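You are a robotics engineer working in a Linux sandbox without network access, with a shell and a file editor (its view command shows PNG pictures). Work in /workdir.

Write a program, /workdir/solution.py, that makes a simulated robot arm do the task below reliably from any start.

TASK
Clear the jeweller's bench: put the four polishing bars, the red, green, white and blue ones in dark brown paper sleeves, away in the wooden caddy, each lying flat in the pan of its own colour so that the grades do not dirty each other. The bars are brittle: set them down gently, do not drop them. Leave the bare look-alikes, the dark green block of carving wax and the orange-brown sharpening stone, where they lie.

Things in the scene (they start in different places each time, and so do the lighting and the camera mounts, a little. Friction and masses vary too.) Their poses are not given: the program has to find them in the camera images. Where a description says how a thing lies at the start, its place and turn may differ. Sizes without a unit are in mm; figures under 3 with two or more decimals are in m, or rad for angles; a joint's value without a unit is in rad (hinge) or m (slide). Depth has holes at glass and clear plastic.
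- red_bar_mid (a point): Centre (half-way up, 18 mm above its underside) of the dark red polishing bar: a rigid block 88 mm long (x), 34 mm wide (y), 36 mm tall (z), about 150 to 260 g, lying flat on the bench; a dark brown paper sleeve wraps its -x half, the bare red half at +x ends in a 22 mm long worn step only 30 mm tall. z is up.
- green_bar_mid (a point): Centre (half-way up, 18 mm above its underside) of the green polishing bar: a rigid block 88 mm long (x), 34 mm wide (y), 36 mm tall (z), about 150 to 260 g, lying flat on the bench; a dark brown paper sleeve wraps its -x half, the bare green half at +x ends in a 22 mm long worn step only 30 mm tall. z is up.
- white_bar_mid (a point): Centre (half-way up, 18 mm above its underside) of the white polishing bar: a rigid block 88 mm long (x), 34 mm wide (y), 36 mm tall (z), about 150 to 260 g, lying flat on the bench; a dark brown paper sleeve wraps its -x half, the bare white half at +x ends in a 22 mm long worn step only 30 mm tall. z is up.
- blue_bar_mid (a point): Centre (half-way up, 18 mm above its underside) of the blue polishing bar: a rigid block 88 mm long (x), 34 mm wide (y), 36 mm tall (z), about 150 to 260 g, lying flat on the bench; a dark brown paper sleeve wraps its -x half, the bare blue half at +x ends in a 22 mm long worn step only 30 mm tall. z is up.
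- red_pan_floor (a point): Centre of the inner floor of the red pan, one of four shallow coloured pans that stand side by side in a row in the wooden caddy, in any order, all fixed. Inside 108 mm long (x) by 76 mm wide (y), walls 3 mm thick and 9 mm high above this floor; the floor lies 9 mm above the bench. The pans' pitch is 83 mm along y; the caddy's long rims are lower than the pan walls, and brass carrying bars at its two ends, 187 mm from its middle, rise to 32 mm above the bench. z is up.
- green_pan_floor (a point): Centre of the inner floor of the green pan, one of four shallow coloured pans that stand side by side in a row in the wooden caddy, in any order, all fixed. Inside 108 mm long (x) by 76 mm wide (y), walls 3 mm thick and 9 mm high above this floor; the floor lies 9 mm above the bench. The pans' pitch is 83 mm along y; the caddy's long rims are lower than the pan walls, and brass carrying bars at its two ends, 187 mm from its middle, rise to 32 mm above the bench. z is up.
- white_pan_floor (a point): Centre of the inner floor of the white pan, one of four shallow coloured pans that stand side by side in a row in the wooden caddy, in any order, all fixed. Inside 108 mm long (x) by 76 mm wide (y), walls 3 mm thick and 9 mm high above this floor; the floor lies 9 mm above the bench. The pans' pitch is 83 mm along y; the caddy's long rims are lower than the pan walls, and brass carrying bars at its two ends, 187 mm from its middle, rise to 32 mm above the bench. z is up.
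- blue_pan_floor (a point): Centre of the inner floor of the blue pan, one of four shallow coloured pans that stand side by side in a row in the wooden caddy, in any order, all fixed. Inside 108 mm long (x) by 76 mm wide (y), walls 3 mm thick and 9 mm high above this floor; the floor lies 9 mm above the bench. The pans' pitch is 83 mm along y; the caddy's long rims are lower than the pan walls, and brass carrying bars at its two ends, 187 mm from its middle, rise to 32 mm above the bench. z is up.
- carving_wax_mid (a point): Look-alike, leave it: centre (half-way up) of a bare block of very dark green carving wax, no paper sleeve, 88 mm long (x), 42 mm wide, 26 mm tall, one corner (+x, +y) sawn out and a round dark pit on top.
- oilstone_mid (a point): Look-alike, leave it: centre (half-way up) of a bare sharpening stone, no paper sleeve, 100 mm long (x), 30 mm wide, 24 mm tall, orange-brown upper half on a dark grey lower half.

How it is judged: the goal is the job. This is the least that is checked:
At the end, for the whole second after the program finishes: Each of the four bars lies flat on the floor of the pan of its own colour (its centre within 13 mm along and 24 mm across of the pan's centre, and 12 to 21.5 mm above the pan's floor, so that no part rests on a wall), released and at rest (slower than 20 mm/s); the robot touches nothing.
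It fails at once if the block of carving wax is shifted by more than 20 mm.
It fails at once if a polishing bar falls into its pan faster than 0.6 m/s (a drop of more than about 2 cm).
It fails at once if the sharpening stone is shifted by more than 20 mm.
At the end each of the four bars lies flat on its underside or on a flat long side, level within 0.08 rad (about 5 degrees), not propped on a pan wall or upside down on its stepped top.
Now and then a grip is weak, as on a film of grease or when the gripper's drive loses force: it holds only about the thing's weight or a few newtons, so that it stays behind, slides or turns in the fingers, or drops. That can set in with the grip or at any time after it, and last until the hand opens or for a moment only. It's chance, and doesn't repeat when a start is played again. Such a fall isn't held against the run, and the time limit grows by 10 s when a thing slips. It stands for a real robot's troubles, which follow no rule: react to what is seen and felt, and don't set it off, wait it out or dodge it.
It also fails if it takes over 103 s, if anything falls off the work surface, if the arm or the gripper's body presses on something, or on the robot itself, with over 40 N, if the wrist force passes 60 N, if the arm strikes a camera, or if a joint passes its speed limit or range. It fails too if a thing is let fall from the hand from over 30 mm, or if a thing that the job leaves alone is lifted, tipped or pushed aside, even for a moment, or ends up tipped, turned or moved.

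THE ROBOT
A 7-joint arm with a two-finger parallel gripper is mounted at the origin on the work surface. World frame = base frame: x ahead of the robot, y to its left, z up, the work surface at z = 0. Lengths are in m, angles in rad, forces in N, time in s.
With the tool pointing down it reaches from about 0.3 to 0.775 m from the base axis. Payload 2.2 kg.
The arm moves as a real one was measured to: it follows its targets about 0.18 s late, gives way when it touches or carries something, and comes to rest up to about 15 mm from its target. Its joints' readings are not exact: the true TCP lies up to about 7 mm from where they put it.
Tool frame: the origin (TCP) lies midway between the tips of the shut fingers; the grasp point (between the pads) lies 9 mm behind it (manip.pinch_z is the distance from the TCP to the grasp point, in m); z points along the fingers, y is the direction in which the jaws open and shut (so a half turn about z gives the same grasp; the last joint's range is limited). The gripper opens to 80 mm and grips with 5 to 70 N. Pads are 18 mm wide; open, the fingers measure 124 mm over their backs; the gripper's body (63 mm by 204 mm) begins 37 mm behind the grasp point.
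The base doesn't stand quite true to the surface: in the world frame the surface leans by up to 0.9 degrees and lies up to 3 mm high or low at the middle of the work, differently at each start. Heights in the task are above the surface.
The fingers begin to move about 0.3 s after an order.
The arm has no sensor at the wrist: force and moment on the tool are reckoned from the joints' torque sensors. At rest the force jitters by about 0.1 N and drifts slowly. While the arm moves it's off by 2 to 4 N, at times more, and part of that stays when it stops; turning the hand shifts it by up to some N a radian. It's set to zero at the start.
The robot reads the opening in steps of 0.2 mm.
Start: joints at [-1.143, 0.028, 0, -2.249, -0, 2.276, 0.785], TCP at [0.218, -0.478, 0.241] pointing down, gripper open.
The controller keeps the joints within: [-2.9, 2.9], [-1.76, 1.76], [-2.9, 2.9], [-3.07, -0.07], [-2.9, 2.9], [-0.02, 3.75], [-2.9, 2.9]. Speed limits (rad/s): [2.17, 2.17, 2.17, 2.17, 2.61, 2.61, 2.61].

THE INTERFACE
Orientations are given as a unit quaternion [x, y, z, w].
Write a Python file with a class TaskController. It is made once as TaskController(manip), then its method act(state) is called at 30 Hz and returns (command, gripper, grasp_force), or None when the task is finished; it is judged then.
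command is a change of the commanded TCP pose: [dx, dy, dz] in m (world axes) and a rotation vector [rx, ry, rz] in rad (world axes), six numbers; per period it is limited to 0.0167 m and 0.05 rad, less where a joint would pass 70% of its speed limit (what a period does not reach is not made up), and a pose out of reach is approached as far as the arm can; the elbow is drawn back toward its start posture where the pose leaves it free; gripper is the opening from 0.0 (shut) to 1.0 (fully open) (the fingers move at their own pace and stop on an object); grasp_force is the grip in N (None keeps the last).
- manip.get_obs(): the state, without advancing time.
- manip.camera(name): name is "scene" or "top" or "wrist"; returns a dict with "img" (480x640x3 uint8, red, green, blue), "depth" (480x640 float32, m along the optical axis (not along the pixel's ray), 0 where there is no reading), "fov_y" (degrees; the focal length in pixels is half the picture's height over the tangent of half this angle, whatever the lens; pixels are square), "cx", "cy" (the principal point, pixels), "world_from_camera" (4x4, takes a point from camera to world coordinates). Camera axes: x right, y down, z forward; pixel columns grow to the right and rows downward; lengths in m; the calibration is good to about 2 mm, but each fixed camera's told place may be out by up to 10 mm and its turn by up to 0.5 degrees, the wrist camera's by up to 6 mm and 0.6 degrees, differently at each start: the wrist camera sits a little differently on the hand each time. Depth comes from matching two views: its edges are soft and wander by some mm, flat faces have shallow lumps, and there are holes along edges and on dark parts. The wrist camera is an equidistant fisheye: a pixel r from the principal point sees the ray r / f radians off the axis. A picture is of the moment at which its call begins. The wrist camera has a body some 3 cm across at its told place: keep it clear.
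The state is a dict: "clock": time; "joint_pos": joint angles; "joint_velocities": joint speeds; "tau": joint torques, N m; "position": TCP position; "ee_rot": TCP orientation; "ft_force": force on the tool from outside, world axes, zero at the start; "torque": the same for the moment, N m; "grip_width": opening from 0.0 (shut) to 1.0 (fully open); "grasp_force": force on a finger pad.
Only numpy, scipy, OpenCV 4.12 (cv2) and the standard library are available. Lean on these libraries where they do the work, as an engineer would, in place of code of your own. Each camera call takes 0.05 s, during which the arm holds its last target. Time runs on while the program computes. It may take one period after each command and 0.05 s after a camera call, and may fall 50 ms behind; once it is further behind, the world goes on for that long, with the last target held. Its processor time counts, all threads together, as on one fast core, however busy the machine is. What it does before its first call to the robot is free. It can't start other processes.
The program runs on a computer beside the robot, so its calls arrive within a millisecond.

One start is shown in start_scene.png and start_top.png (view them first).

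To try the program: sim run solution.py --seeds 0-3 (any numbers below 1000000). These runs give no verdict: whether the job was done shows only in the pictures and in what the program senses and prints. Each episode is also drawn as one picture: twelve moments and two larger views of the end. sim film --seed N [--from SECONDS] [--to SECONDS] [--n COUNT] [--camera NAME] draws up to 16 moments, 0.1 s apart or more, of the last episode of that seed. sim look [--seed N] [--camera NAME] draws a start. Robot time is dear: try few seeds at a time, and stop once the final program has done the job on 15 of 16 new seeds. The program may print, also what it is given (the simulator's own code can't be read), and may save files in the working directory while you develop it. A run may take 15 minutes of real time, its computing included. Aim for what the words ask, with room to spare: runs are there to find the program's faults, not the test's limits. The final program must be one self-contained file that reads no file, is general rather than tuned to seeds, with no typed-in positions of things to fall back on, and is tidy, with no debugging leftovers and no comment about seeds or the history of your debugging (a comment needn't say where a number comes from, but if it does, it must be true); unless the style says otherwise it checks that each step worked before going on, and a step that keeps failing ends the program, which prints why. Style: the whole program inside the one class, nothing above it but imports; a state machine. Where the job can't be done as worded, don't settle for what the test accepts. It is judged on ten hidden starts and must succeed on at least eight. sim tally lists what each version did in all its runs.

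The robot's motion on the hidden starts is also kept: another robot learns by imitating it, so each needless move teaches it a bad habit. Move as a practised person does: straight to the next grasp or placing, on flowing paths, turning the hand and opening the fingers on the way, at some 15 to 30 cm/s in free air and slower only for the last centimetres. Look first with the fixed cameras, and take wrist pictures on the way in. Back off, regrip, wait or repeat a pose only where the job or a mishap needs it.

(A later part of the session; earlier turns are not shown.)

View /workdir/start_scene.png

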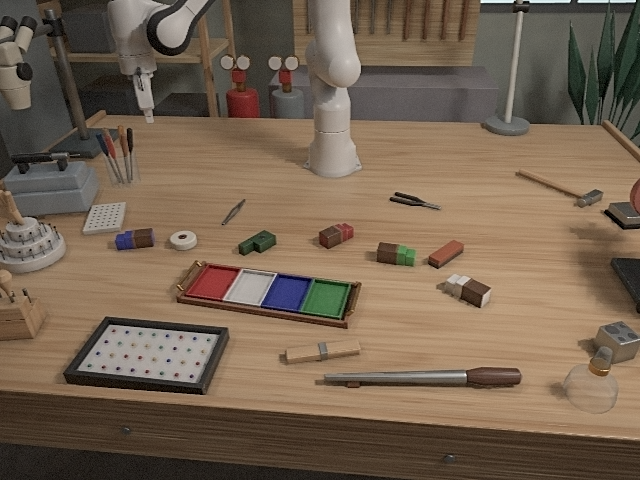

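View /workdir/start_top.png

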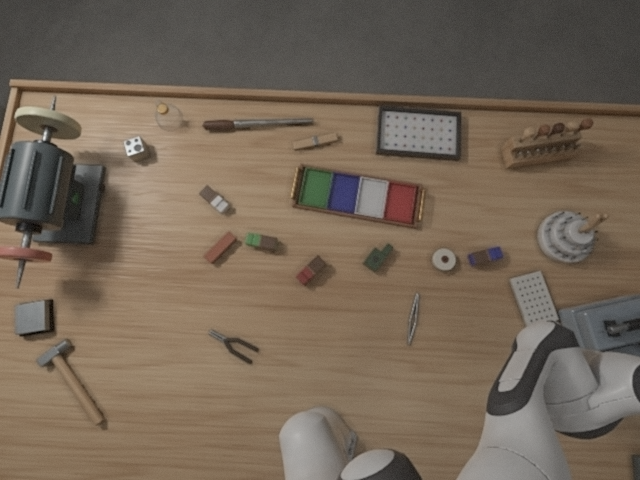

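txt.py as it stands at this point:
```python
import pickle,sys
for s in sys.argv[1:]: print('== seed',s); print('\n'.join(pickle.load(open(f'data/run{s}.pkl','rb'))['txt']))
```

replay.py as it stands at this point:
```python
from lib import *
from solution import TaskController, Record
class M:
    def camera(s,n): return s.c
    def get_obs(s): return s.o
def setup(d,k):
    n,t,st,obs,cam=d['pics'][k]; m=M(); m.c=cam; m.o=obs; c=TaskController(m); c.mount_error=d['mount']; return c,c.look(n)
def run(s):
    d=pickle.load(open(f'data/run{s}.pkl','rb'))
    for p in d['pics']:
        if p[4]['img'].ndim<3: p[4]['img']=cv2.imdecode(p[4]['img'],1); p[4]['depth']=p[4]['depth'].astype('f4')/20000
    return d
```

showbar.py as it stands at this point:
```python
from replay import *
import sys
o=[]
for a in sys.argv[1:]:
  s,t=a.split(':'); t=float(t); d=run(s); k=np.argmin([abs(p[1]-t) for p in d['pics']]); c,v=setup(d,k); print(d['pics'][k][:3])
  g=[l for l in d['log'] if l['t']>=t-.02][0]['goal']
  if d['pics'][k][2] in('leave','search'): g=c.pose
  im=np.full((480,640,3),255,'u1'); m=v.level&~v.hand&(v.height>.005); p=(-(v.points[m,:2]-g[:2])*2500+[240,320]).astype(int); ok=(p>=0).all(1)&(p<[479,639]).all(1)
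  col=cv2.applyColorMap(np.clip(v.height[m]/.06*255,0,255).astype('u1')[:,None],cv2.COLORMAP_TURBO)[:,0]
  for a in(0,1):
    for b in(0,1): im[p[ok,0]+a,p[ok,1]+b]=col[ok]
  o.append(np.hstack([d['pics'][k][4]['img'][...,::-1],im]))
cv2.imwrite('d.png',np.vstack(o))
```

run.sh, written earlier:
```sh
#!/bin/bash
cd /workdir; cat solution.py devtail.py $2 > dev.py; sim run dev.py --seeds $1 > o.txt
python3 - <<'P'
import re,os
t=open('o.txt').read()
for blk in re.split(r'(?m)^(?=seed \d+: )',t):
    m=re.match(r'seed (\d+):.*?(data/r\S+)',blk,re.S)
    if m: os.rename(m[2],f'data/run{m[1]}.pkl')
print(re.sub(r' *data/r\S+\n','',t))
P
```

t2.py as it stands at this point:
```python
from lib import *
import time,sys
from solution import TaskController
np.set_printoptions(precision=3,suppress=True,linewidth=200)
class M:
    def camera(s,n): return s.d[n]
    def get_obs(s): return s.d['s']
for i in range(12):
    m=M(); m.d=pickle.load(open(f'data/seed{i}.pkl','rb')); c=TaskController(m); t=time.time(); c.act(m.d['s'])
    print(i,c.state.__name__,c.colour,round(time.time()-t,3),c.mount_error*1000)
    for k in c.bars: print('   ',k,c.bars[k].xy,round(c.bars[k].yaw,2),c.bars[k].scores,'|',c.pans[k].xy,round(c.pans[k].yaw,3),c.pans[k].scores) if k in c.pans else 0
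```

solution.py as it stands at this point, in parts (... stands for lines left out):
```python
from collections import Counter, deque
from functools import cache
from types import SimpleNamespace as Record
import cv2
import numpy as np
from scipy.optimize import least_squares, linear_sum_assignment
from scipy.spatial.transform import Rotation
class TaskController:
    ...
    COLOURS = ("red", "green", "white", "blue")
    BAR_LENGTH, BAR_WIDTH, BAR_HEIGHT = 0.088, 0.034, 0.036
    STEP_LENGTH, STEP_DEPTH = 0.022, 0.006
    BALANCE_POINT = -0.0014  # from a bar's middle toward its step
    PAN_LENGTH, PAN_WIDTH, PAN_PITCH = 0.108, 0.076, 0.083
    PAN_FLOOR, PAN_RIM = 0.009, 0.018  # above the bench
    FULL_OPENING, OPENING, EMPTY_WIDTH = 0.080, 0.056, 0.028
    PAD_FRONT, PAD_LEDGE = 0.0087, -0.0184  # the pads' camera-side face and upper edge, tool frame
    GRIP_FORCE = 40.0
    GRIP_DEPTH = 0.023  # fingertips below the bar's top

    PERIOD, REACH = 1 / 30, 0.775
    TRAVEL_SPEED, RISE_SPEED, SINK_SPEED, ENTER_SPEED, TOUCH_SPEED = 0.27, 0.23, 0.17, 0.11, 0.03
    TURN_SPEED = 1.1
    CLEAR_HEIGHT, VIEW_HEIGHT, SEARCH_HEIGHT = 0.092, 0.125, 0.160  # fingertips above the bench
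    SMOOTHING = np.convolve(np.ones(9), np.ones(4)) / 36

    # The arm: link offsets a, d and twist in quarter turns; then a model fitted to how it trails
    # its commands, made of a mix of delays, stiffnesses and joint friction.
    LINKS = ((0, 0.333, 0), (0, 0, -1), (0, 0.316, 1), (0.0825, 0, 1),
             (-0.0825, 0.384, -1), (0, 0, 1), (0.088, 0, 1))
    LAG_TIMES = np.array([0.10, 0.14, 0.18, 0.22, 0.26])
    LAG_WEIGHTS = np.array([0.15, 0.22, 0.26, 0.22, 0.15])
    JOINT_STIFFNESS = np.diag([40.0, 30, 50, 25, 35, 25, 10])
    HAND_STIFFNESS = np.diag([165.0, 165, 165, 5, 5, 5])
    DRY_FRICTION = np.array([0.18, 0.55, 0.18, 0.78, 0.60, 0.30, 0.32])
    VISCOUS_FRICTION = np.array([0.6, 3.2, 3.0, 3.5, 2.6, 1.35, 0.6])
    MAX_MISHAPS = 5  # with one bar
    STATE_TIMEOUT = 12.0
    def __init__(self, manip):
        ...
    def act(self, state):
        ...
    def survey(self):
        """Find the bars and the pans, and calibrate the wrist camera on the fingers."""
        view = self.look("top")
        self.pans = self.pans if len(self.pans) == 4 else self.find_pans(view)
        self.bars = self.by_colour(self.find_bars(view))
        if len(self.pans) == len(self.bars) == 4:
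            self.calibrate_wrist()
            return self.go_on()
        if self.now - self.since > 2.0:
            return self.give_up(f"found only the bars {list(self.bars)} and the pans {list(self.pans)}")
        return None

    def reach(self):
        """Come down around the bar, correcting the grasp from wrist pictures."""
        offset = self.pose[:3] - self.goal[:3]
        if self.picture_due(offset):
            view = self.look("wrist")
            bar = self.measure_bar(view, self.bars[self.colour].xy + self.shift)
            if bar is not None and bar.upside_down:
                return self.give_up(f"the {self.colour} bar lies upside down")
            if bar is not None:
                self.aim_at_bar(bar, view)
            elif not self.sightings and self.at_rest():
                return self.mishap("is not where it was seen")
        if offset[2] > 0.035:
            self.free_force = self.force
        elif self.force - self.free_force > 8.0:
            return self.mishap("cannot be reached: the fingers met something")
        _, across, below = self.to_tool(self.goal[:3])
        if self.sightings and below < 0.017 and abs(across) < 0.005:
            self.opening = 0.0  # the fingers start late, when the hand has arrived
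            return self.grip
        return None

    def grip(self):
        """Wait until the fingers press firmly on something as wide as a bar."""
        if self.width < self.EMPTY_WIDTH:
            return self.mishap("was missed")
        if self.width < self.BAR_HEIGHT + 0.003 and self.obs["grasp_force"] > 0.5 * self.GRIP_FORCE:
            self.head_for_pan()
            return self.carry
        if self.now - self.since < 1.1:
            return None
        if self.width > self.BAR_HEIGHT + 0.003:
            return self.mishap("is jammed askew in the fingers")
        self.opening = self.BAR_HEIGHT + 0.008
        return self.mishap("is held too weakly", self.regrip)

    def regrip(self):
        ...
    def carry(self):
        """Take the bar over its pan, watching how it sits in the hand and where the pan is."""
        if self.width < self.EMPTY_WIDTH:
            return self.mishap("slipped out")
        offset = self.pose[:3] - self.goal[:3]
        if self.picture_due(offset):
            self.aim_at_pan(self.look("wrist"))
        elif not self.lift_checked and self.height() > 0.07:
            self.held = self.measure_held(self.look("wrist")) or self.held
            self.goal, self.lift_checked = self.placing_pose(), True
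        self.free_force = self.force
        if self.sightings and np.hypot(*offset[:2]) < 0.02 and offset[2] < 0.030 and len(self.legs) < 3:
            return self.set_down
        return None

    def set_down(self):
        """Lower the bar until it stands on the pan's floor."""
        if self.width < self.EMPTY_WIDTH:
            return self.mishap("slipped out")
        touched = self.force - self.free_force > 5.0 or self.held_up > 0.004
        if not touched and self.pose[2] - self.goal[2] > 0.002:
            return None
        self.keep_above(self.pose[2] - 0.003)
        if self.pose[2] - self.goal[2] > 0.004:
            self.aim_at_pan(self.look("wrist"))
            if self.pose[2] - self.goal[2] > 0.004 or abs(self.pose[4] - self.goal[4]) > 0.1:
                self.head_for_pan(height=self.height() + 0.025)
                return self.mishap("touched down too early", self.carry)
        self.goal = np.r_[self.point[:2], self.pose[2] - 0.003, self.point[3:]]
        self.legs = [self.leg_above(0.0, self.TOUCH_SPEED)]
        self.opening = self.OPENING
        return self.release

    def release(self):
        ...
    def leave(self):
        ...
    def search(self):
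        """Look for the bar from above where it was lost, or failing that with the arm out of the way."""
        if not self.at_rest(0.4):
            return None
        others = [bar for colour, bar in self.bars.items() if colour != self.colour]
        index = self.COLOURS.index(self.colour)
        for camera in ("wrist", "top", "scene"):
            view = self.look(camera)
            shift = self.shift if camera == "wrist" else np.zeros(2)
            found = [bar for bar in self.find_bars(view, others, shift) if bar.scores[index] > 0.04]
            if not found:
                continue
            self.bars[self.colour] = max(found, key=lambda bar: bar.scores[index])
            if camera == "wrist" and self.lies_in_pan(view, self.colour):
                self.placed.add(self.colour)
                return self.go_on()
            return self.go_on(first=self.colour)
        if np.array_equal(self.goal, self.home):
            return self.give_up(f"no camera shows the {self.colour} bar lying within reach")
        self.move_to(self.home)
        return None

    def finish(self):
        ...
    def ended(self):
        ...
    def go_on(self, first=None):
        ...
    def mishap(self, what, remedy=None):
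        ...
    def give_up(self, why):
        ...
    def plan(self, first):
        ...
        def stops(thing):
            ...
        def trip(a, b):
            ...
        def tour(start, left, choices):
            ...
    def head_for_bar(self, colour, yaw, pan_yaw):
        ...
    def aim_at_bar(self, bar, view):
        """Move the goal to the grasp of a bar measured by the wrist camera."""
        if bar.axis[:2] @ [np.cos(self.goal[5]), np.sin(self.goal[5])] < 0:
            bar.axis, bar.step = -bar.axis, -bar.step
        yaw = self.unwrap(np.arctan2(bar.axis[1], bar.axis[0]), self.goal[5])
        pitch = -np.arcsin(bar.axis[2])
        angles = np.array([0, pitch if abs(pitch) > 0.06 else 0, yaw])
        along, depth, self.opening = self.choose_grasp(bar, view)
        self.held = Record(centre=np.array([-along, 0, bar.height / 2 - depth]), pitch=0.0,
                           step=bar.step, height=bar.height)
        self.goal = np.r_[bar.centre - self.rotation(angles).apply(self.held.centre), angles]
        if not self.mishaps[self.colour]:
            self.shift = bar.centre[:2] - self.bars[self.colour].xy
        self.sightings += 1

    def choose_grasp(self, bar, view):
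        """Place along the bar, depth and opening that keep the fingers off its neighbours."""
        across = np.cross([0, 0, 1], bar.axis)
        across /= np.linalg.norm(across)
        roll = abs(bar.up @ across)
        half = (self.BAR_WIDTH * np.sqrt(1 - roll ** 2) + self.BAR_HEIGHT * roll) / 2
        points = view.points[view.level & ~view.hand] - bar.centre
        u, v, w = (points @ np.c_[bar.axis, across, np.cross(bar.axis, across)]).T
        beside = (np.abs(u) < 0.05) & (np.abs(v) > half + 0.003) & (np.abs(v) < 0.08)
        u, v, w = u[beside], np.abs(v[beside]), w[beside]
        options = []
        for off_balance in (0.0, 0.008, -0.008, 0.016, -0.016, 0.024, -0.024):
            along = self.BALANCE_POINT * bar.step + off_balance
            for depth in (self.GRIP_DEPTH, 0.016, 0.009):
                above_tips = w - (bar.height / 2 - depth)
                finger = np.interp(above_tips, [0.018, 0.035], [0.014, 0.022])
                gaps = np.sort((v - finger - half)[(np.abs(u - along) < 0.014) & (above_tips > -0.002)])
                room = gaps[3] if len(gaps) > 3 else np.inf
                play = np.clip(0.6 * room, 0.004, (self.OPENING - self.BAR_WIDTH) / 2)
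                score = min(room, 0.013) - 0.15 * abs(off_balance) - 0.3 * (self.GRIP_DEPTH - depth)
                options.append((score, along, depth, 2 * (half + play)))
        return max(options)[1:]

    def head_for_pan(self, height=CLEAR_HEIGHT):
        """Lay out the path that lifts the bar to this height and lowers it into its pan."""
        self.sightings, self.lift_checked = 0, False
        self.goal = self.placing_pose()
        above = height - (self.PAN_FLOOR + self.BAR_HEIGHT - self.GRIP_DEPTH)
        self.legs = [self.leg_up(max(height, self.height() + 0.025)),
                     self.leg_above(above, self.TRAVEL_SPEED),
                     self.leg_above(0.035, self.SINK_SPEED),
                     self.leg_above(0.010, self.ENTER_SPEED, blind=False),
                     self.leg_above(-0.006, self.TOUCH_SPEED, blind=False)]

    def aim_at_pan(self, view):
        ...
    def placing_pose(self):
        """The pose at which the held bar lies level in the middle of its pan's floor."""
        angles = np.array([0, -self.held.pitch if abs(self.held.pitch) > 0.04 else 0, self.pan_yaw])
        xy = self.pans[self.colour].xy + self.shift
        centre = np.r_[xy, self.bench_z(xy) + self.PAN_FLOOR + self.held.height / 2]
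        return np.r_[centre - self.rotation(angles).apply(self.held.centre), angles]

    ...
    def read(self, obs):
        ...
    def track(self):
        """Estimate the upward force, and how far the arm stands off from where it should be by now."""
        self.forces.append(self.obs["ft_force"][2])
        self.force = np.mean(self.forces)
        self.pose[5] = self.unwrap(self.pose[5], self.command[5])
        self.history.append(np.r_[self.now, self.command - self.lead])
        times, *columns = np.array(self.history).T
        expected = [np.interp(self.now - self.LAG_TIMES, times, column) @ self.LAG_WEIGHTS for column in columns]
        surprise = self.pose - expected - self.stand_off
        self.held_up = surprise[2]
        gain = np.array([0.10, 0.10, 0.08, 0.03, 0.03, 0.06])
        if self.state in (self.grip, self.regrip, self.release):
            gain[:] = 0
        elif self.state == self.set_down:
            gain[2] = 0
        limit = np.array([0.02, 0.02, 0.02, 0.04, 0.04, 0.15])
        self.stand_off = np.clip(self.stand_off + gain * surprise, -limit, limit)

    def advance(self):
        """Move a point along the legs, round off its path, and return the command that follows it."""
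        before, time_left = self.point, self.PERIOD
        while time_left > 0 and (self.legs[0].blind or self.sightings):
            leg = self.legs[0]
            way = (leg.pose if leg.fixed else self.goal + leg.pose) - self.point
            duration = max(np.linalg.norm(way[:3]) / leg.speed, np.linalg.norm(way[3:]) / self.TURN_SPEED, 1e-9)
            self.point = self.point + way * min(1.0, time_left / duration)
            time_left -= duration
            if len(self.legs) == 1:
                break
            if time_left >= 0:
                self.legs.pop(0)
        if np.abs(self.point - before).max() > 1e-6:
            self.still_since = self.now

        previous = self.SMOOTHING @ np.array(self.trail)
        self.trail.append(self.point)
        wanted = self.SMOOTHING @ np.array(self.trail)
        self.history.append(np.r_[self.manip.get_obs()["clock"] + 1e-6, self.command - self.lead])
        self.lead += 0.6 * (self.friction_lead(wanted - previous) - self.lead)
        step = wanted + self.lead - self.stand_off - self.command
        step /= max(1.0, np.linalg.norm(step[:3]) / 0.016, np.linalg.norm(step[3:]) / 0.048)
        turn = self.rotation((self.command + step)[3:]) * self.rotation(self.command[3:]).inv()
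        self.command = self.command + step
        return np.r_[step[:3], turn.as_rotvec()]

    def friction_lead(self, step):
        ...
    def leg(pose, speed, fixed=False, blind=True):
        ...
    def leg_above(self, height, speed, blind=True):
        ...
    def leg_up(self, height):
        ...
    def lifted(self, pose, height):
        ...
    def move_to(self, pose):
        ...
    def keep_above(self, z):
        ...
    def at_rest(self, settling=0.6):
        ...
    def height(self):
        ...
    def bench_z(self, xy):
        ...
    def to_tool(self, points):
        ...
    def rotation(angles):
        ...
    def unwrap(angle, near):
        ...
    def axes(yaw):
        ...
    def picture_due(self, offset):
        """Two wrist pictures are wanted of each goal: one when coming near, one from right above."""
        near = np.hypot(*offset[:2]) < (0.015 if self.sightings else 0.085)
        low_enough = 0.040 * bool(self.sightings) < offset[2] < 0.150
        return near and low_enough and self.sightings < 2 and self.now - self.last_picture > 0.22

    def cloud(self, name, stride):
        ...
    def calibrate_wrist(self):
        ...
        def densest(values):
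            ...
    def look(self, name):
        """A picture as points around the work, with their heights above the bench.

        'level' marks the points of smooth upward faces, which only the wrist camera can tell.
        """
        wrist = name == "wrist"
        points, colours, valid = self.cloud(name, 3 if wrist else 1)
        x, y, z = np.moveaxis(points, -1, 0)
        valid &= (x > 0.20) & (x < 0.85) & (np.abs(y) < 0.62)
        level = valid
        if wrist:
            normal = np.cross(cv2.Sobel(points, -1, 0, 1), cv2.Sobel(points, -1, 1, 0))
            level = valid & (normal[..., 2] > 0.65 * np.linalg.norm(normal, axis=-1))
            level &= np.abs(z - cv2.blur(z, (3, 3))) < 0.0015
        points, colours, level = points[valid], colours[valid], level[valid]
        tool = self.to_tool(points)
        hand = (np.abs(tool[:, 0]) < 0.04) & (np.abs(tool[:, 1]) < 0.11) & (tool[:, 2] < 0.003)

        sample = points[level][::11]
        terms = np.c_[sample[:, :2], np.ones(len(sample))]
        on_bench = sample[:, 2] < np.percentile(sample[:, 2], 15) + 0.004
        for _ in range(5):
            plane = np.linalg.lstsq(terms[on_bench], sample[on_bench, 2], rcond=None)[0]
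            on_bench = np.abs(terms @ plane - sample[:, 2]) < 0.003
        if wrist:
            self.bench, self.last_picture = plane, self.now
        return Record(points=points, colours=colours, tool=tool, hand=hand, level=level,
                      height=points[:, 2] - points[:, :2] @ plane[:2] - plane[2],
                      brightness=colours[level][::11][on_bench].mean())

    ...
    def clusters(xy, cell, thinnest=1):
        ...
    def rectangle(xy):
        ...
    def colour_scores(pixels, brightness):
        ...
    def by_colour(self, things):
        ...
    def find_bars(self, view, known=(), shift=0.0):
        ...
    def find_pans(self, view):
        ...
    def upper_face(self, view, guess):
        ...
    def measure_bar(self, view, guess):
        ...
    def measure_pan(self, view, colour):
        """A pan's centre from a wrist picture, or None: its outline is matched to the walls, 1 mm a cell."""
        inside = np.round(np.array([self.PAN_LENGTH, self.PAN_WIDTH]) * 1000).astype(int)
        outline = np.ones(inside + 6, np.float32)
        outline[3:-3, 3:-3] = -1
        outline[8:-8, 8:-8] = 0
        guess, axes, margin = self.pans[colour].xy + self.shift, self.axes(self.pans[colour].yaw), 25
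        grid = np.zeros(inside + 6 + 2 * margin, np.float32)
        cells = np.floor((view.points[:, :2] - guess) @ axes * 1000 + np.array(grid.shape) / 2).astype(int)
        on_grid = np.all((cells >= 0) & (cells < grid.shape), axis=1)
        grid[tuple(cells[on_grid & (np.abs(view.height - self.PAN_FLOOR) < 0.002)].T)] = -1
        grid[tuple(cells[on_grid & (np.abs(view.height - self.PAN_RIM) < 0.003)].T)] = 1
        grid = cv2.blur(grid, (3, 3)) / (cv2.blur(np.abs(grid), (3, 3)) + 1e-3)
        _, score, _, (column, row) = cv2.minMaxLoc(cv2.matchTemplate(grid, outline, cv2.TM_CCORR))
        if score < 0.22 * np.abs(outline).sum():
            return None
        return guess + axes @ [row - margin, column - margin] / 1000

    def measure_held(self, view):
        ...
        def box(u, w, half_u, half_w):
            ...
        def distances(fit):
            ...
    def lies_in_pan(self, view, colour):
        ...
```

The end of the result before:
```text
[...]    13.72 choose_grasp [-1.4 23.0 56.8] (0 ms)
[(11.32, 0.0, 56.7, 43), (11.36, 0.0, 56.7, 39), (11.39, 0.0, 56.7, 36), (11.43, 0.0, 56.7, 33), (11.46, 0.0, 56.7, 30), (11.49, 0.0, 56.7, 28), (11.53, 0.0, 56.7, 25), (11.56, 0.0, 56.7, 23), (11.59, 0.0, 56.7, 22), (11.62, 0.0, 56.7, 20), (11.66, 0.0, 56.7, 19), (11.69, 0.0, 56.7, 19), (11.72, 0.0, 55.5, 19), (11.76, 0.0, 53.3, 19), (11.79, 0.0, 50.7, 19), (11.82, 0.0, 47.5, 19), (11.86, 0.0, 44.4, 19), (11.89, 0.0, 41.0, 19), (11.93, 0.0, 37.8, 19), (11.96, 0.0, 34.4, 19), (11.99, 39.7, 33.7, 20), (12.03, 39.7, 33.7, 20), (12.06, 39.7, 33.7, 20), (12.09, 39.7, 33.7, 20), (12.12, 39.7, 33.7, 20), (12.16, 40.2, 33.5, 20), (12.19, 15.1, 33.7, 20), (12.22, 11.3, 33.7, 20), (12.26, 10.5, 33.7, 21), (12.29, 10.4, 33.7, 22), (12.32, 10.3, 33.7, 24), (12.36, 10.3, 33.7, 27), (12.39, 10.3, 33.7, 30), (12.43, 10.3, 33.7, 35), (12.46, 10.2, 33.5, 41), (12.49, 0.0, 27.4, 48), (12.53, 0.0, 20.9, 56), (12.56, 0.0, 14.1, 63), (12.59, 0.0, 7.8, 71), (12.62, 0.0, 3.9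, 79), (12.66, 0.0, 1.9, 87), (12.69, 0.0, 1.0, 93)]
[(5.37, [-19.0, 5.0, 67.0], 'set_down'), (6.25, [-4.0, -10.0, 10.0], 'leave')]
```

```bash
cd /workdir; python3 - <<'E'
s=open('solution.py').read()
def rep(a,b):
    global s
    assert a in s,a
    s=s.replace(a,b)
rep("        if not self.mishaps[self.colour]:\n","        if not self.mishaps:  # after a mishap, bars may have moved since the survey\n")
rep("        roll = abs(bar.up @ across)\n","        roll = abs(bar.up @ across)\n        roll = roll if roll > 0.06 else 0.0\n")
rep("bar.scores[index] > 0.04]","bar.scores[index] > 0.05]")
rep("""        self.free_force = self.force
        if self.sightings and np.hypot""","""        if not self.sightings and self.at_rest():
            self.sightings = 2
            return self.mishap("cannot be seen well over its pan, so it is lowered by touch", self.carry)
        self.free_force = self.force
        if self.sightings and np.hypot""")
rep("""        low_enough = 0.040 * bool(self.sightings) < offset[2] < 0.150
        return near and low_enough and self.sightings < 2 and self.now - self.last_picture > 0.22""",
"""        in_view = near and abs(offset[5]) < 0.6 and (0.040 if self.sightings else 0.0) < offset[2] < 0.150
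        return in_view and self.sightings < 2 and self.now - self.last_picture > 0.22""")
s=s.replace("offset = self.pose[:3] - self.goal[:3]","offset = self.pose - self.goal")
rep("""        self.bars = self.by_colour(self.find_bars(view))
""","""        self.bars = self.by_colour(self.find_bars(view))
        if len(self.bars) < 4:
            self.bars = self.by_colour(self.find_bars(self.look("scene"))) | self.bars
""")
open('solution.py','w').write(s)
E
cat > inj_piv.py <<'E'

_T=TaskController
class TaskController(_T):
    n=0; t0=None
    def choose_grasp(s,bar,view):
        a,d,o=Base.choose_grasp(s,bar,view); k=len(s.placed)
        return (a+[.03,-.03,.024,-.024][k] if not s.mishaps[s.colour] else a),d,o
    def inject(s,r):
        if r is None: return r
        if s.state.__name__ in('carry','set_down') and not s.mishaps[s.colour]:
            k=len(s.placed)
            if k<2 and s.now-s.since<1.0 and s.state.__name__=='carry': return r[0],r[1],5.
            if k>=2 and (s.sightings==2): return r[0],r[1],5.
        return r
E
./run.sh 26-27 inj_piv.py; python3 txt.py 26 27 | grep -v "measure_pan\|choose\|measure_bar" | cut -c1-140
python3 - <<'E'
from replay import *
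np.set_printoptions(precision=3,suppress=True,linewidth=200)
for i in range(12):
    m=M(); d=pickle.load(open(f'data/seed{i}.pkl','rb')); m.o=d['s']; c=TaskController(m); m.c=d['top']; a=c.by_colour(c.find_bars(c.look('top'))); m.c=d['scene']; b=c.by_colour(c.find_bars(c.look('scene')))
    print(i,{k:((b[k].xy-a[k].xy)*1000).round().tolist()+[round(float(b[k].scores.max()),2)] for k in b})
E
```

```text
seed 26: ran (27.43 s, 0.08 s of it while the program computed)
  peaks (forces smoothed over 0.04 s; joint_speed as a share of its limit): {'wrist_N': 4.82, 'joint_speed': 0.66}
  printed:
    All four bars lie in their pans.
seed 27: ran (12.49 s, 0.07 s of it while the program computed)
  peaks (forces smoothed over 0.04 s; joint_speed as a share of its limit): {'wrist_N': 7.88, 'joint_speed': 0.65}
  printed:
    6.0 s: the white bar touched down too early.
    6.7 s: the white bar touched down too early.
    7.9 s: the white bar touched down too early.
    8.9 s: the white bar touched down too early.
    10.0 s: the white bar touched down too early.
    11.0 s: the white bar touched down too early.
    Stopping: the white bar keeps failing.
seed 26 drawn, picture: /workdir/pics/film_29_26.png
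seed 27 drawn, picture: /workdir/pics/film_29_27.png
2 run

== seed 26
0.00 survey->reach blue err [-280.2 -48.3 229.6 0.0 -1.7 510.3] w=80.0 F=0.0 df=0.0 up=0.0
2.48 reach->grip blue err [-4.0 -0.2 17.0 -1.6 0.3 5.5] w=56.0 F=0.0 df=0.0 up=-0.0
3.08 grip->carry blue err [-0.9 -0.3 0.3 -3.6 -3.9 6.3] w=33.5 F=40.0 df=-0.4 up=0.3
   3.75 measure_held centre=[-30.0 0.0 9.5] pitch=-0.420 step=-1 height=0.036 (16 ms)
   5.07 measure_held centre=[-30.0 0.0 9.5] pitch=-0.423 step=-1 height=0.036 (4 ms)
   5.45 measure_held centre=[-30.0 0.0 9.5] pitch=-0.420 step=-1 height=0.036 (8 ms)
5.80 carry->set_down blue err [0.6 3.9 27.1 -9.0 -2.0 -13.7] w=33.5 F=40.0 df=0.0 up=-1.9
6.13 set_down->release blue err [-3.7 -6.0 1.2 -27.4 4.9 -18.0] w=33.5 F=40.0 df=-1.7 up=-4.1
6.53 release->leave green err [1.0 -3.3 2.9 -31.6 -1.6 -14.5] w=39.8 F=0.0 df=0.6 up=2.8
   7.17 lies_in_pan True (4 ms)
7.17 leave->reach green err [288.2 65.7 64.7 4.1 408.1 -1372.4] w=56.0 F=0.0 df=-0.0 up=0.5
9.25 reach->grip green err [2.5 3.6 16.8 31.5 21.7 -21.9] w=56.0 F=0.0 df=-0.5 up=-2.1
9.82 grip->carry green err [0.0 2.0 -1.9 29.8 16.8 -12.4] w=33.9 F=30.6 df=0.1 up=-1.9
   10.48 measure_held centre=[24.8 0.0 -2.6] pitch=0.161 step=-1 height=0.036 (12 ms)
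   11.57 measure_held centre=[24.3 0.0 -2.6] pitch=0.161 step=-1 height=0.036 (8 ms)
   11.98 measure_held centre=[24.0 0.0 -2.6] pitch=0.161 step=-1 height=0.036 (4 ms)
12.33 carry->set_down green err [-1.6 1.9 26.2 6.6 6.9 24.0] w=33.5 F=40.0 df=0.0 up=-1.0
12.70 set_down->release green err [-1.8 -1.7 1.4 0.8 8.3 19.6] w=33.5 F=40.0 df=2.6 up=-2.1
13.10 release->leave red err [0.8 -1.9 3.1 -0.1 1.7 15.8] w=39.8 F=0.0 df=2.5 up=3.1
   13.70 lies_in_pan True (8 ms)
13.70 leave->reach red err [117.5 -289.6 64.6 7.2 -161.8 249.1] w=56.0 F=0.0 df=-0.4 up=1.6
15.65 reach->grip red err [-12.0 3.5 15.0 -9.0 2.8 -8.9] w=56.0 F=0.0 df=0.6 up=-1.0
16.25 grip->carry red err [-0.2 -0.5 -0.3 -7.1 0.8 -2.1] w=33.5 F=39.9 df=-1.6 up=-0.3
   16.92 measure_held centre=[-29.1 0.0 -5.1] pitch=-0.015 step=-1 height=0.036 (16 ms)
   17.60 measure_held centre=[-29.1 0.0 -5.0] pitch=-0.018 step=-1 height=0.036 (8 ms)
   17.92 measure_held centre=[-29.1 0.0 -5.1] pitch=-0.016 step=-1 height=0.036 (8 ms)
18.30 carry->set_down red err [-0.1 -3.0 26.2 -9.7 1.7 -3.1] w=33.7 F=5.0 df=0.0 up=-1.3
18.80 set_down->release red err [-0.4 -0.1 1.8 -6.5 3.2 0.2] w=33.7 F=5.0 df=1.7 up=2.1
19.20 release->leave white err [0.9 -0.0 3.2 -6.5 0.6 0.1] w=39.8 F=0.0 df=2.5 up=3.2
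   19.80 lies_in_pan True (8 ms)
19.80 leave->reach white err [178.9 -6.1 62.4 -5.9 -6.3 -541.8] w=56.0 F=0.0 df=1.3 up=1.3
21.32 reach->grip white err [1.0 -0.6 13.8 12.1 -0.4 -23.2] w=56.0 F=0.0 df=-0.4 up=-0.4
21.88 grip->carry white err [0.7 0.9 -0.9 11.3 1.3 -16.8] w=33.9 F=23.1 df=-1.8 up=-0.9
   22.52 measure_held centre=[20.0 0.0 -5.8] pitch=-0.004 step=-1 height=0.036 (16 ms)
   23.43 measure_held centre=[20.0 0.0 -5.7] pitch=-0.004 step=-1 height=0.036 (12 ms)
   23.75 measure_held centre=[20.0 0.0 -5.7] pitch=-0.004 step=-1 height=0.036 (16 ms)
24.10 carry->set_down white err [-1.3 -19.8 28.9 -5.5 2.9 5.5] w=33.7 F=5.0 df=0.0 up=-1.9
   24.70 measure_held centre=[20.2 0.0 -1.0] pitch=-0.001 step=-1 height=0.036 (8 ms)
24.70 set_down->release white err [1.9 0.8 5.1 4.5 -6.6 -6.5] w=33.7 F=5.0 df=2.1 up=4.7
25.15 release->leave white err [2.2 1.6 2.9 6.0 -7.5 -6.1] w=39.8 F=0.0 df=0.6 up=2.9
   25.75 lies_in_pan True (8 ms)
25.75 leave->finish white err [3.6 1.1 -17.3 -1.3 -3.6 6.4] w=56.0 F=0.0 df=-0.8 up=1.6
26.03 finish->ended white err [1.8 1.1 7.9 -2.9 -6.7 4.0] w=56.0 F=0.0 df=0.4 up=5.5
== seed 27
0.00 survey->reach white err [-257.0 -413.5 228.3 0.0 -1.7 -838.0] w=80.0 F=0.0 df=0.0 up=0.0
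3.14 reach->grip white err [-2.0 -1.9 14.6 6.9 3.7 0.3] w=56.0 F=0.0 df=-1.2 up=-0.8
3.74 grip->carry white err [-0.7 0.4 -0.6 -3.1 2.1 7.0] w=33.7 F=39.6 df=0.6 up=-0.6
   4.41 measure_held centre=[-22.9 0.0 16.2] pitch=-0.697 step=-1 height=0.036 (12 ms)
   5.06 measure_held centre=[-22.9 0.0 16.2] pitch=-0.694 step=-1 height=0.036 (6 ms)
5.81 carry->set_down white err [-17.4 -1.3 28.4 -13.6 -173.8 -22.3] w=33.5 F=40.0 df=0.0 up=0.9
   6.01 measure_held centre=[-24.9 0.0 14.6] pitch=-0.630 step=-1 height=0.036 (12 ms)
6.01 set_down->carry white err [-12.8 -1.1 13.6 -18.8 -163.8 -14.0] w=33.5 F=40.0 df=6.4 up=3.2
   6.26 measure_held centre=[-24.5 0.0 15.1] pitch=-0.649 step=-1 height=0.036 (8 ms)
6.61 carry->set_down white err [-19.8 -2.2 26.1 -22.8 -141.0 -12.3] w=33.5 F=40.0 df=0.0 up=-1.8
   6.74 measure_held centre=[-24.5 0.0 15.0] pitch=-0.643 step=-1 height=0.036 (8 ms)
6.74 set_down->carry white err [-11.3 -3.2 31.7 -17.8 -160.9 -9.1] w=33.5 F=40.0 df=1.1 up=4.3
   6.99 measure_held centre=[-24.5 0.0 15.1] pitch=-0.647 step=-1 height=0.036 (4 ms)
7.21 carry->set_down white err [12.7 0.4 29.4 -11.9 -149.6 3.8] w=33.5 F=40.0 df=0.0 up=-7.4
   7.88 measure_held centre=[-26.0 0.0 13.6] pitch=-0.597 step=-1 height=0.036 (12 ms)
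7.88 set_down->carry white err [-0.8 -3.5 7.3 -8.5 -174.0 -6.7] w=33.5 F=40.0 df=6.8 up=-1.5
   8.12 measure_held centre=[-25.7 0.0 14.0] pitch=-0.609 step=-1 height=0.036 (4 ms)
8.12 carry->set_down white err [-2.4 -3.4 8.5 -8.4 -123.2 -6.7] w=33.5 F=40.0 df=0.0 up=2.8
   8.94 measure_held centre=[-26.3 0.0 13.3] pitch=-0.588 step=-1 height=0.036 (4 ms)
8.94 set_down->carry white err [-1.2 -0.9 9.3 -6.9 -173.6 -6.4] w=33.5 F=40.0 df=0.7 up=4.5
   9.19 measure_held centre=[-26.2 0.0 13.4] pitch=-0.589 step=-1 height=0.036 (4 ms)
9.19 carry->set_down white err [-5.5 -0.6 9.9 -9.1 -152.6 -6.5] w=33.5 F=40.0 df=0.0 up=3.8
   10.01 measure_held centre=[-26.7 0.0 12.9] pitch=-0.573 step=-1 height=0.036 (4 ms)
10.01 set_down->carry white err [-3.3 -0.3 9.5 -8.6 -166.2 -2.7] w=33.5 F=40.0 df=2.6 up=4.7
   10.26 measure_held centre=[-26.6 0.0 13.0] pitch=-0.578 step=-1 height=0.036 (8 ms)
10.26 carry->set_down white err [-4.5 -1.0 10.0 -8.2 -150.4 -0.6] w=33.5 F=40.0 df=0.0 up=3.6
   11.04 measure_held centre=[-26.7 0.0 12.9] pitch=-0.573 step=-1 height=0.036 (4 ms)
11.04 set_down->ended white err [-2.6 -0.1 10.3 -6.7 -167.4 -2.1] w=33.5 F=40.0 df=1.0 up=4.3
0 {'red': [43.0, -344.0, 0.11], 'green': [-19.0, -3.0, 0.1]}
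1 {'green': [11.0, -15.0, 0.14], 'blue': [3.0, -18.0, 0.25], 'white': [8.0, -13.0, 0.13], 'red': [4.0, -17.0, 0.28]}
2 {}
3 {'white': [48.0, 132.0, 0.11], 'green': [1.0, 7.0, 0.08]}
4 {'white': [-6.0, -4.0, 0.16], 'blue': [-6.0, -2.0, 0.16], 'red': [-1.0, -1.0, 0.18]}
5 {'red': [0.0, -8.0, 0.27]}
6 {'red': [3.0, 2.0, 0.23], 'blue': [9.0, 1.0, 0.06], 'white': [8.0, -5.0, 0.12], 'green': [9.0, 0.0, 0.12]}
7 {'blue': [-9.0, 6.0, 0.08], 'white': [180.0, -635.0, 0.13]}
8 {'red': [-3.0, 2.0, 0.16]}
9 {'white': [-17.0, -4.0, 0.17], 'green': [-25.0, -1.0, 0.14], 'red': [-15.0, 1.0, 0.24], 'blue': [-20.0, -2.0, 0.24]}
10 {'white': [-3.0, 9.0, 0.11], 'blue': [5.0, 6.0, 0.07], 'red': [-3.0, 10.0, 0.18]}
11 {'blue': [5.0, -10.0, 0.18]}
```

```bash
cd /workdir; python3 txt.py 26 | awk '{t=$1+0} (t>14 && t<16) || (t>20 && t<26)' | cut -c1-150; python3 - <<'E'
from replay import *
np.set_printoptions(precision=2,suppress=True,linewidth=200)
d=run(27)
for l in d['log']:
    if 4.3<l['t']<6.2 and int(l['t']*30)%4==0: print(round(l['t'],2),l['obs']['joint_pos'],np.abs(l['obs']['joint_velocities']).max().round(2),l['cmd'][3:],l['pose'][3:])
for i in (0,2,3,7):
    m=M(); d=pickle.load(open(f'data/seed{i}.pkl','rb')); m.o=d['s']; c=TaskController(m)
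    for n in('top','scene'):
        m.c=d[n]; v=c.look(n); print(i,n,np.percentile(v.height,[5,25,50,75])*1000)
E
python3 showbar.py 26:23.43 26:23.75
```

View /workdir/d.png

```text
   14.72 measure_bar None (8 ms)
   14.97 measure_bar centre=[500.1 227.3 18.5] axis=[-978.6 204.7 -18.9] up=[-18.5 3.5 999.8] step=1 height=0.036 upside_down=False (4 ms)
   14.97 choose_grasp [25.4 23.0 56.0] (4 ms)
15.65 reach->grip red err [-12.0 3.5 15.0 -9.0 2.8 -8.9] w=56.0 F=0.0 df=0.6 up=-1.0
   20.32 measure_bar centre=[489.2 25.1 19.1] axis=[-803.7 -595.0 -5.2] up=[-11.0 6.2 999.9] step=1 height=0.036 upside_down=False (4 ms)
   20.32 choose_grasp [-22.6 23.0 56.0] (4 ms)
   20.77 measure_bar centre=[487.4 26.1 19.3] axis=[797.3 603.5 5.7] up=[-13.6 8.5 999.9] step=-1 height=0.036 upside_down=False (8 ms)
   20.77 choose_grasp [-22.6 23.0 56.0] (4 ms)
21.32 reach->grip white err [1.0 -0.6 13.8 12.1 -0.4 -23.2] w=56.0 F=0.0 df=-0.4 up=-0.4
21.88 grip->carry white err [0.7 0.9 -0.9 11.3 1.3 -16.8] w=33.9 F=23.1 df=-1.8 up=-0.9
   22.52 measure_held centre=[20.0 0.0 -5.8] pitch=-0.004 step=-1 height=0.036 (16 ms)
   23.43 measure_pan [645.7 -231.8] (12 ms)
   23.43 measure_held centre=[20.0 0.0 -5.7] pitch=-0.004 step=-1 height=0.036 (12 ms)
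   23.75 measure_pan [642.7 -211.9] (12 ms)
   23.75 measure_held centre=[20.0 0.0 -5.7] pitch=-0.004 step=-1 height=0.036 (16 ms)
24.10 carry->set_down white err [-1.3 -19.8 28.9 -5.5 2.9 5.5] w=33.7 F=5.0 df=0.0 up=-1.9
   24.70 measure_pan [644.6 -229.8] (8 ms)
   24.70 measure_held centre=[20.2 0.0 -1.0] pitch=-0.001 step=-1 height=0.036 (8 ms)
24.70 set_down->release white err [1.9 0.8 5.1 4.5 -6.6 -6.5] w=33.7 F=5.0 df=2.1 up=4.7
25.15 release->leave white err [2.2 1.6 2.9 6.0 -7.5 -6.1] w=39.8 F=0.0 df=0.6 up=2.9
   25.75 measure_bar centre=[646.7 -212.3 30.2] axis=[998.7 49.6 7.6] up=[-8.7 21.2 999.7] step=-1 height=0.036 upside_down=False (8 ms)
   25.75 lies_in_pan True (8 ms)
25.75 leave->finish white err [3.6 1.1 -17.3 -1.3 -3.6 6.4] w=56.0 F=0.0 df=-0.8 up=1.6
4.41 [-0.31  0.34  0.16 -2.33 -0.13  2.66  1.09] 0.49 [-0.    0.02 -0.26] [-0.01  0.   -0.35]
4.56 [-0.3   0.33  0.16 -2.28 -0.13  2.6   1.07] 0.42 [-0.    0.04 -0.23] [-0.01 -0.   -0.32]
4.69 [-0.27  0.37  0.17 -2.2  -0.13  2.54  1.06] 0.79 [ 0.02  0.13 -0.2 ] [-0.02  0.01 -0.28]
4.83 [-0.25  0.44  0.18 -2.06 -0.13  2.42  1.04] 1.23 [ 0.02  0.27 -0.16] [-0.02  0.07 -0.24]
4.96 [-0.22  0.54  0.19 -1.88 -0.12  2.25  1.03] 1.41 [ 0.03  0.41 -0.12] [-0.02  0.16 -0.21]
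5.21 [-0.19  0.73  0.2  -1.55 -0.11  1.94  1.  ] 1.18 [ 0.04  0.61 -0.06] [-0.02  0.33 -0.17]
5.34 [-0.17  0.82  0.2  -1.39 -0.11  1.81  0.98] 1.24 [ 0.03  0.69 -0.02] [-0.02  0.39 -0.16]
5.47 [-0.14  0.92  0.2  -1.23 -0.11  1.67  0.97] 1.15 [0.02 0.71 0.01] [-0.02  0.47 -0.13]
5.61 [-0.11  1.01  0.2  -1.09 -0.11  1.58  0.95] 0.8 [0.02 0.72 0.02] [-0.01  0.5  -0.1 ]
5.74 [-0.08  1.08  0.18 -0.99 -0.11  1.55  0.93] 0.75 [0.02 0.72 0.03] [-0.01  0.52 -0.08]
5.88 [-0.06  1.15  0.17 -0.9  -0.11  1.52  0.92] 0.61 [0.02 0.72 0.03] [-0.02  0.52 -0.07]
6.01 [-0.05  1.2   0.16 -0.83 -0.11  1.49  0.91] 0.32 [0.02 0.72 0.03] [-0.02  0.53 -0.07]
6.16 [-0.05  1.21  0.15 -0.81 -0.11  1.48  0.91] 0.06 [0.02 0.74 0.03] [-0.02  0.53 -0.06]
0 top [-2.07 -0.61  0.59  3.37]
0 scene [-24.08  -2.59  16.51  32.89]
2 top [-2.23 -0.67  0.59  3.17]
2 scene [ -2.07  97.68 172.4  234.31]
3 top [-2.22 -0.64  0.59  3.15]
3 scene [-21.53  16.88  44.04  64.4 ]
7 top [-2.2  -0.65  0.57  3.2 ]
7 scene [-28.93 -13.46   6.82  22.29]
('wrist', 23.4333, 'carry')
('wrist', 23.75, 'carry')
```

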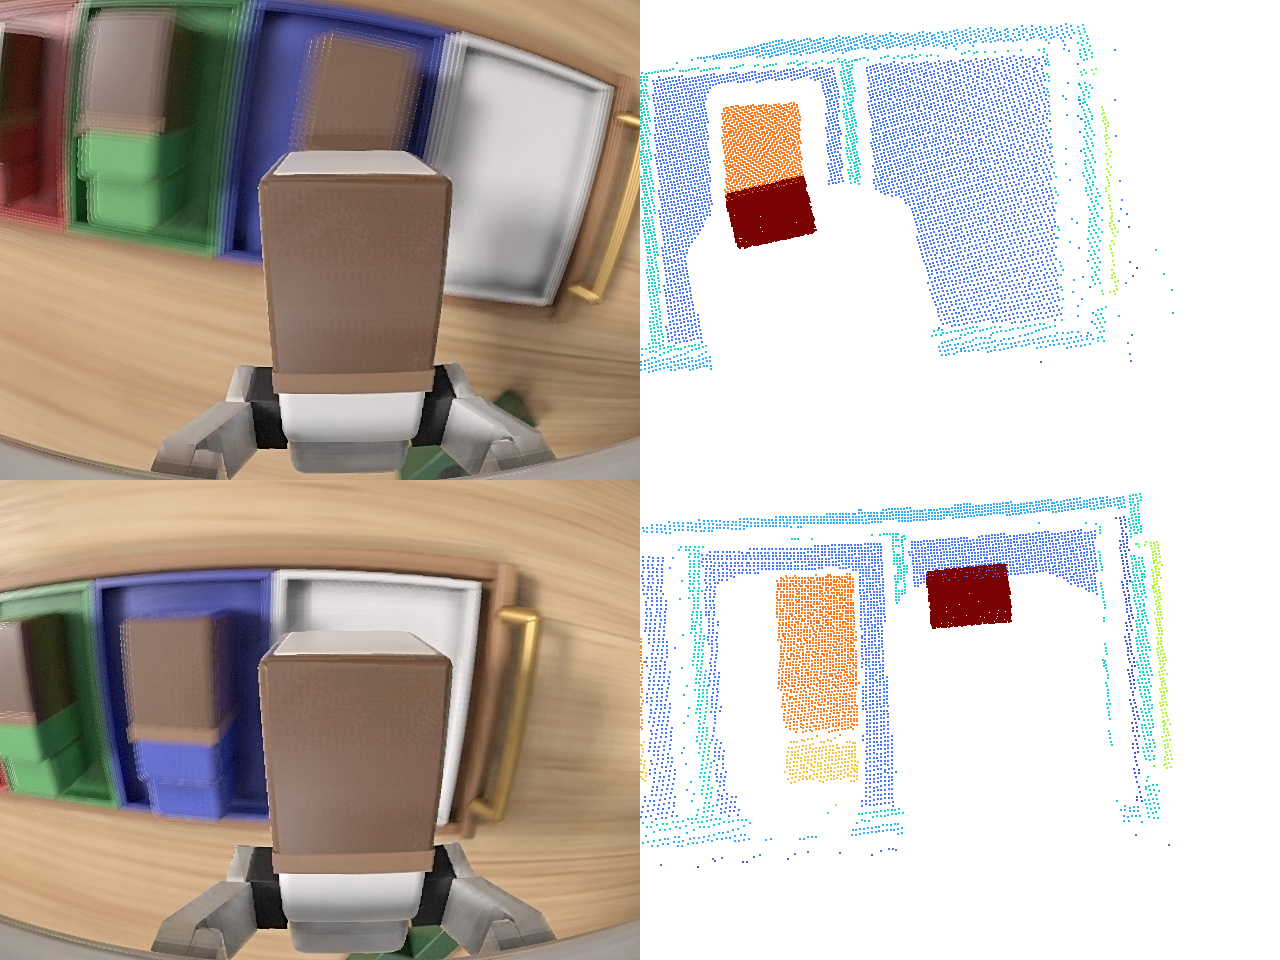

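```bash
cd /workdir; python3 - <<'E'
s=open('solution.py').read()
def rep(a,b):
    global s
    assert a in s,a
    s=s.replace(a,b)
rep("""        on_bench = sample[:, 2] < np.percentile(sample[:, 2], 15) + 0.004
        for _ in range(5):""","""        on_bench = np.abs(sample[:, 2] - np.percentile(sample[:, 2], 12 if wrist else 40)) < (0.004 if wrist else 0.012)
        for _ in range(6):""")
old=s[s.index("        inside = np.round(np.array([self.PAN_LENGTH"):s.index("        cells = np.floor((view.points")]
rep(old,"""        length, width = round(1000 * self.PAN_LENGTH), round(1000 * self.PAN_WIDTH)
        end_wall, side_wall = np.r_[[1.0] * 3, [-0.6] * 5], np.r_[[-0.7] * 5, [1.0] * 7, [-0.7] * 5]
        outline = np.zeros((length + 6, width + 24), np.float32)
        outline[:8, 17:-17] = end_wall[:, None]
        outline[8:-8, :17] = side_wall
        outline = outline + outline[::-1, ::-1]
        guess, axes, margin = self.pans[colour].xy + self.shift, self.axes(self.pans[colour].yaw), 25
        grid = np.zeros(np.add(outline.shape, 2 * margin), np.float32)
""")
rep("        if score < 0.22 * np.abs(outline).sum():","        self.score = score / np.abs(outline).sum()\n        if score < 0.1 * np.abs(outline).sum():")
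rep("""        angles = np.array([0, -self.held.pitch if abs(self.held.pitch) > 0.04 else 0, self.pan_yaw])
        xy = self.pans[self.colour].xy + self.shift
        centre = np.r_[xy, self.bench_z(xy) + self.PAN_FLOOR + self.held.height / 2]
""","""        pitch = np.clip(-self.held.pitch, -self.MAX_PITCH, self.MAX_PITCH)
        tilt_left = abs(self.held.pitch + pitch)
        angles = np.array([0, pitch if abs(pitch) > 0.04 else 0, self.pan_yaw])
        xy = self.pans[self.colour].xy + self.shift
        centre = np.r_[xy, self.bench_z(xy) + self.PAN_FLOOR + (self.held.height + self.BAR_LENGTH * tilt_left) / 2]
""")
rep("    TURN_SPEED = 1.1\n","    TURN_SPEED, TILT_SPEED, MAX_PITCH = 1.1, 0.45, 0.5\n")
rep("duration = max(np.linalg.norm(way[:3]) / leg.speed, np.linalg.norm(way[3:]) / self.TURN_SPEED, 1e-9)",
"""duration = max(np.linalg.norm(way[:3]) / leg.speed, np.linalg.norm(way[3:5]) / self.TILT_SPEED,
                           abs(way[5]) / self.TURN_SPEED, 1e-9)""")
rep("limit = np.array([0.02, 0.02, 0.02, 0.04, 0.04, 0.15])","limit = np.array([0.02, 0.02, 0.02, 0.2, 0.2, 0.2])")
rep("self.head_for_pan(height=self.height() + 0.025)","self.head_for_pan()")
rep('''    def head_for_pan(self, height=CLEAR_HEIGHT):
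        """Lay out the path that lifts the bar to this height and lowers it into its pan."""''','''    def head_for_pan(self):
        """Lay out the path that lifts the bar over the other things and lowers it into its pan."""''')
rep("above = height - (","above = self.CLEAR_HEIGHT - (")
rep("self.leg_up(max(height, self.height() + 0.025))","self.leg_up(max(self.CLEAR_HEIGHT, self.height() + 0.045))")
open('solution.py','w').write(s)
E
cat > evalpan.py <<'E'
from replay import *
import re,sys
np.set_printoptions(precision=3,suppress=True,linewidth=200)
res=[]
for s in sys.argv[1:]:
    d=run(s); c,v=setup(d,0); pans=c.find_pans(v); out=[]
    for k,p in enumerate(d['pics']):
        if p[2] not in('carry','set_down','leave') or p[0]!='wrist': continue
        c,v=setup(d,k); c.pans=pans; L=[l for l in d['log'] if l['t']>=p[1]]
        if p[2]=='leave': xy=c.pose[:2]
        else: xy=L[0]['goal'][:2]
        if np.linalg.norm(xy-c.pose[:2])>.09: continue
        col=min(pans,key=lambda q:np.linalg.norm(pans[q].xy-xy)); c.shift=(xy-pans[col].xy)*.7
        r=c.measure_pan(v,col); out.append((col,p[2],p[1],None if r is None else r-pans[col].xy,c.score))
    for col,st,t,r,sc in out:
        ref=[o[3] for o in out if o[0]==col and o[1]=='leave' and o[3] is not None]
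        if ref and st!='leave': res.append((s,col,t,sc,None if r is None else (r-ref[0])*1000))
E=np.array([r[4] for r in res if r[4] is not None]); print(len(res),E.mean(0),E.std(0),np.percentile([r[3] for r in res],[0,5,25,50,100]))
for r in res:
    if r[4] is None or np.abs(r[4]).max()>3.5 or r[3]<.25: print(r)
E
python3 evalpan.py 0 1 2 3 4 5 6 7 22 23 24 25 26 27; python3 - <<'E'
from replay import *
np.set_printoptions(precision=3,suppress=True,linewidth=200)
for i in range(12):
    m=M(); d=pickle.load(open(f'data/seed{i}.pkl','rb')); m.o=d['s']; c=TaskController(m); m.c=d['top']; a=c.by_colour(c.find_bars(c.look('top'))); m.c=d['scene']; b=c.by_colour(c.find_bars(c.look('scene')))
    print(i,len(a),{k:((b[k].xy-a[k].xy)*1000).round().tolist()+[round(float(b[k].scores.max()),2)] for k in b})
E
```

```text
102 [1.142 0.444] [3.258 2.132] [0.105 0.358 0.441 0.519 0.711]
('24', 'white', 14.85, np.float32(0.146603), array([18.186,  0.129]))
('24', 'white', 15.1, np.float32(0.12731054), array([16.162, 14.128]))
('24', 'white', 15.35, np.float32(0.10547643), array([23.181, 15.133]))
('24', 'white', 15.6, np.float32(0.16998938), array([0.113, 0.516]))
0 4 {'red': [-16.0, 4.0, 0.17], 'green': [-21.0, -4.0, 0.1], 'white': [-10.0, 3.0, 0.19], 'blue': [-12.0, -3.0, 0.15]}
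1 4 {'green': [11.0, -16.0, 0.14], 'blue': [3.0, -19.0, 0.25], 'white': [8.0, -13.0, 0.13], 'red': [4.0, -17.0, 0.28]}
2 4 {'green': [-12.0, 8.0, 0.14], 'white': [-10.0, 7.0, 0.13], 'blue': [-18.0, 3.0, 0.22], 'red': [-15.0, 3.0, 0.25]}
3 4 {'white': [3.0, 3.0, 0.13], 'green': [-2.0, 5.0, 0.11], 'red': [-1.0, 7.0, 0.2]}
4 4 {'white': [-6.0, -4.0, 0.2], 'green': [-1.0, -4.0, 0.05], 'blue': [-5.0, -1.0, 0.17], 'red': [2.0, -1.0, 0.17]}
5 4 {'white': [5.0, -9.0, 0.1], 'red': [-2.0, -6.0, 0.26], 'green': [6.0, -7.0, 0.13], 'blue': [-2.0, -7.0, 0.14]}
6 4 {'red': [3.0, 2.0, 0.23], 'blue': [9.0, 1.0, 0.05], 'white': [8.0, -5.0, 0.12], 'green': [10.0, 0.0, 0.12]}
7 4 {'white': [-4.0, 9.0, 0.12], 'blue': [-11.0, 5.0, 0.08], 'green': [-3.0, 5.0, 0.08], 'red': [-3.0, 8.0, 0.17]}
8 4 {'white': [6.0, 5.0, 0.11], 'red': [-1.0, 3.0, 0.17], 'green': [-8.0, -1.0, 0.11]}
9 4 {'white': [-15.0, -4.0, 0.18], 'green': [-26.0, -2.0, 0.14], 'red': [-18.0, 3.0, 0.24], 'blue': [-20.0, -2.0, 0.24]}
10 4 {'white': [-1.0, 8.0, 0.12], 'blue': [5.0, 7.0, 0.08], 'red': [-3.0, 10.0, 0.18]}
11 4 {'green': [0.0, -6.0, 0.14], 'blue': [4.0, -10.0, 0.2], 'red': [-2.0, -10.0, 0.26], 'white': [3.0, -8.0, 0.12]}
```

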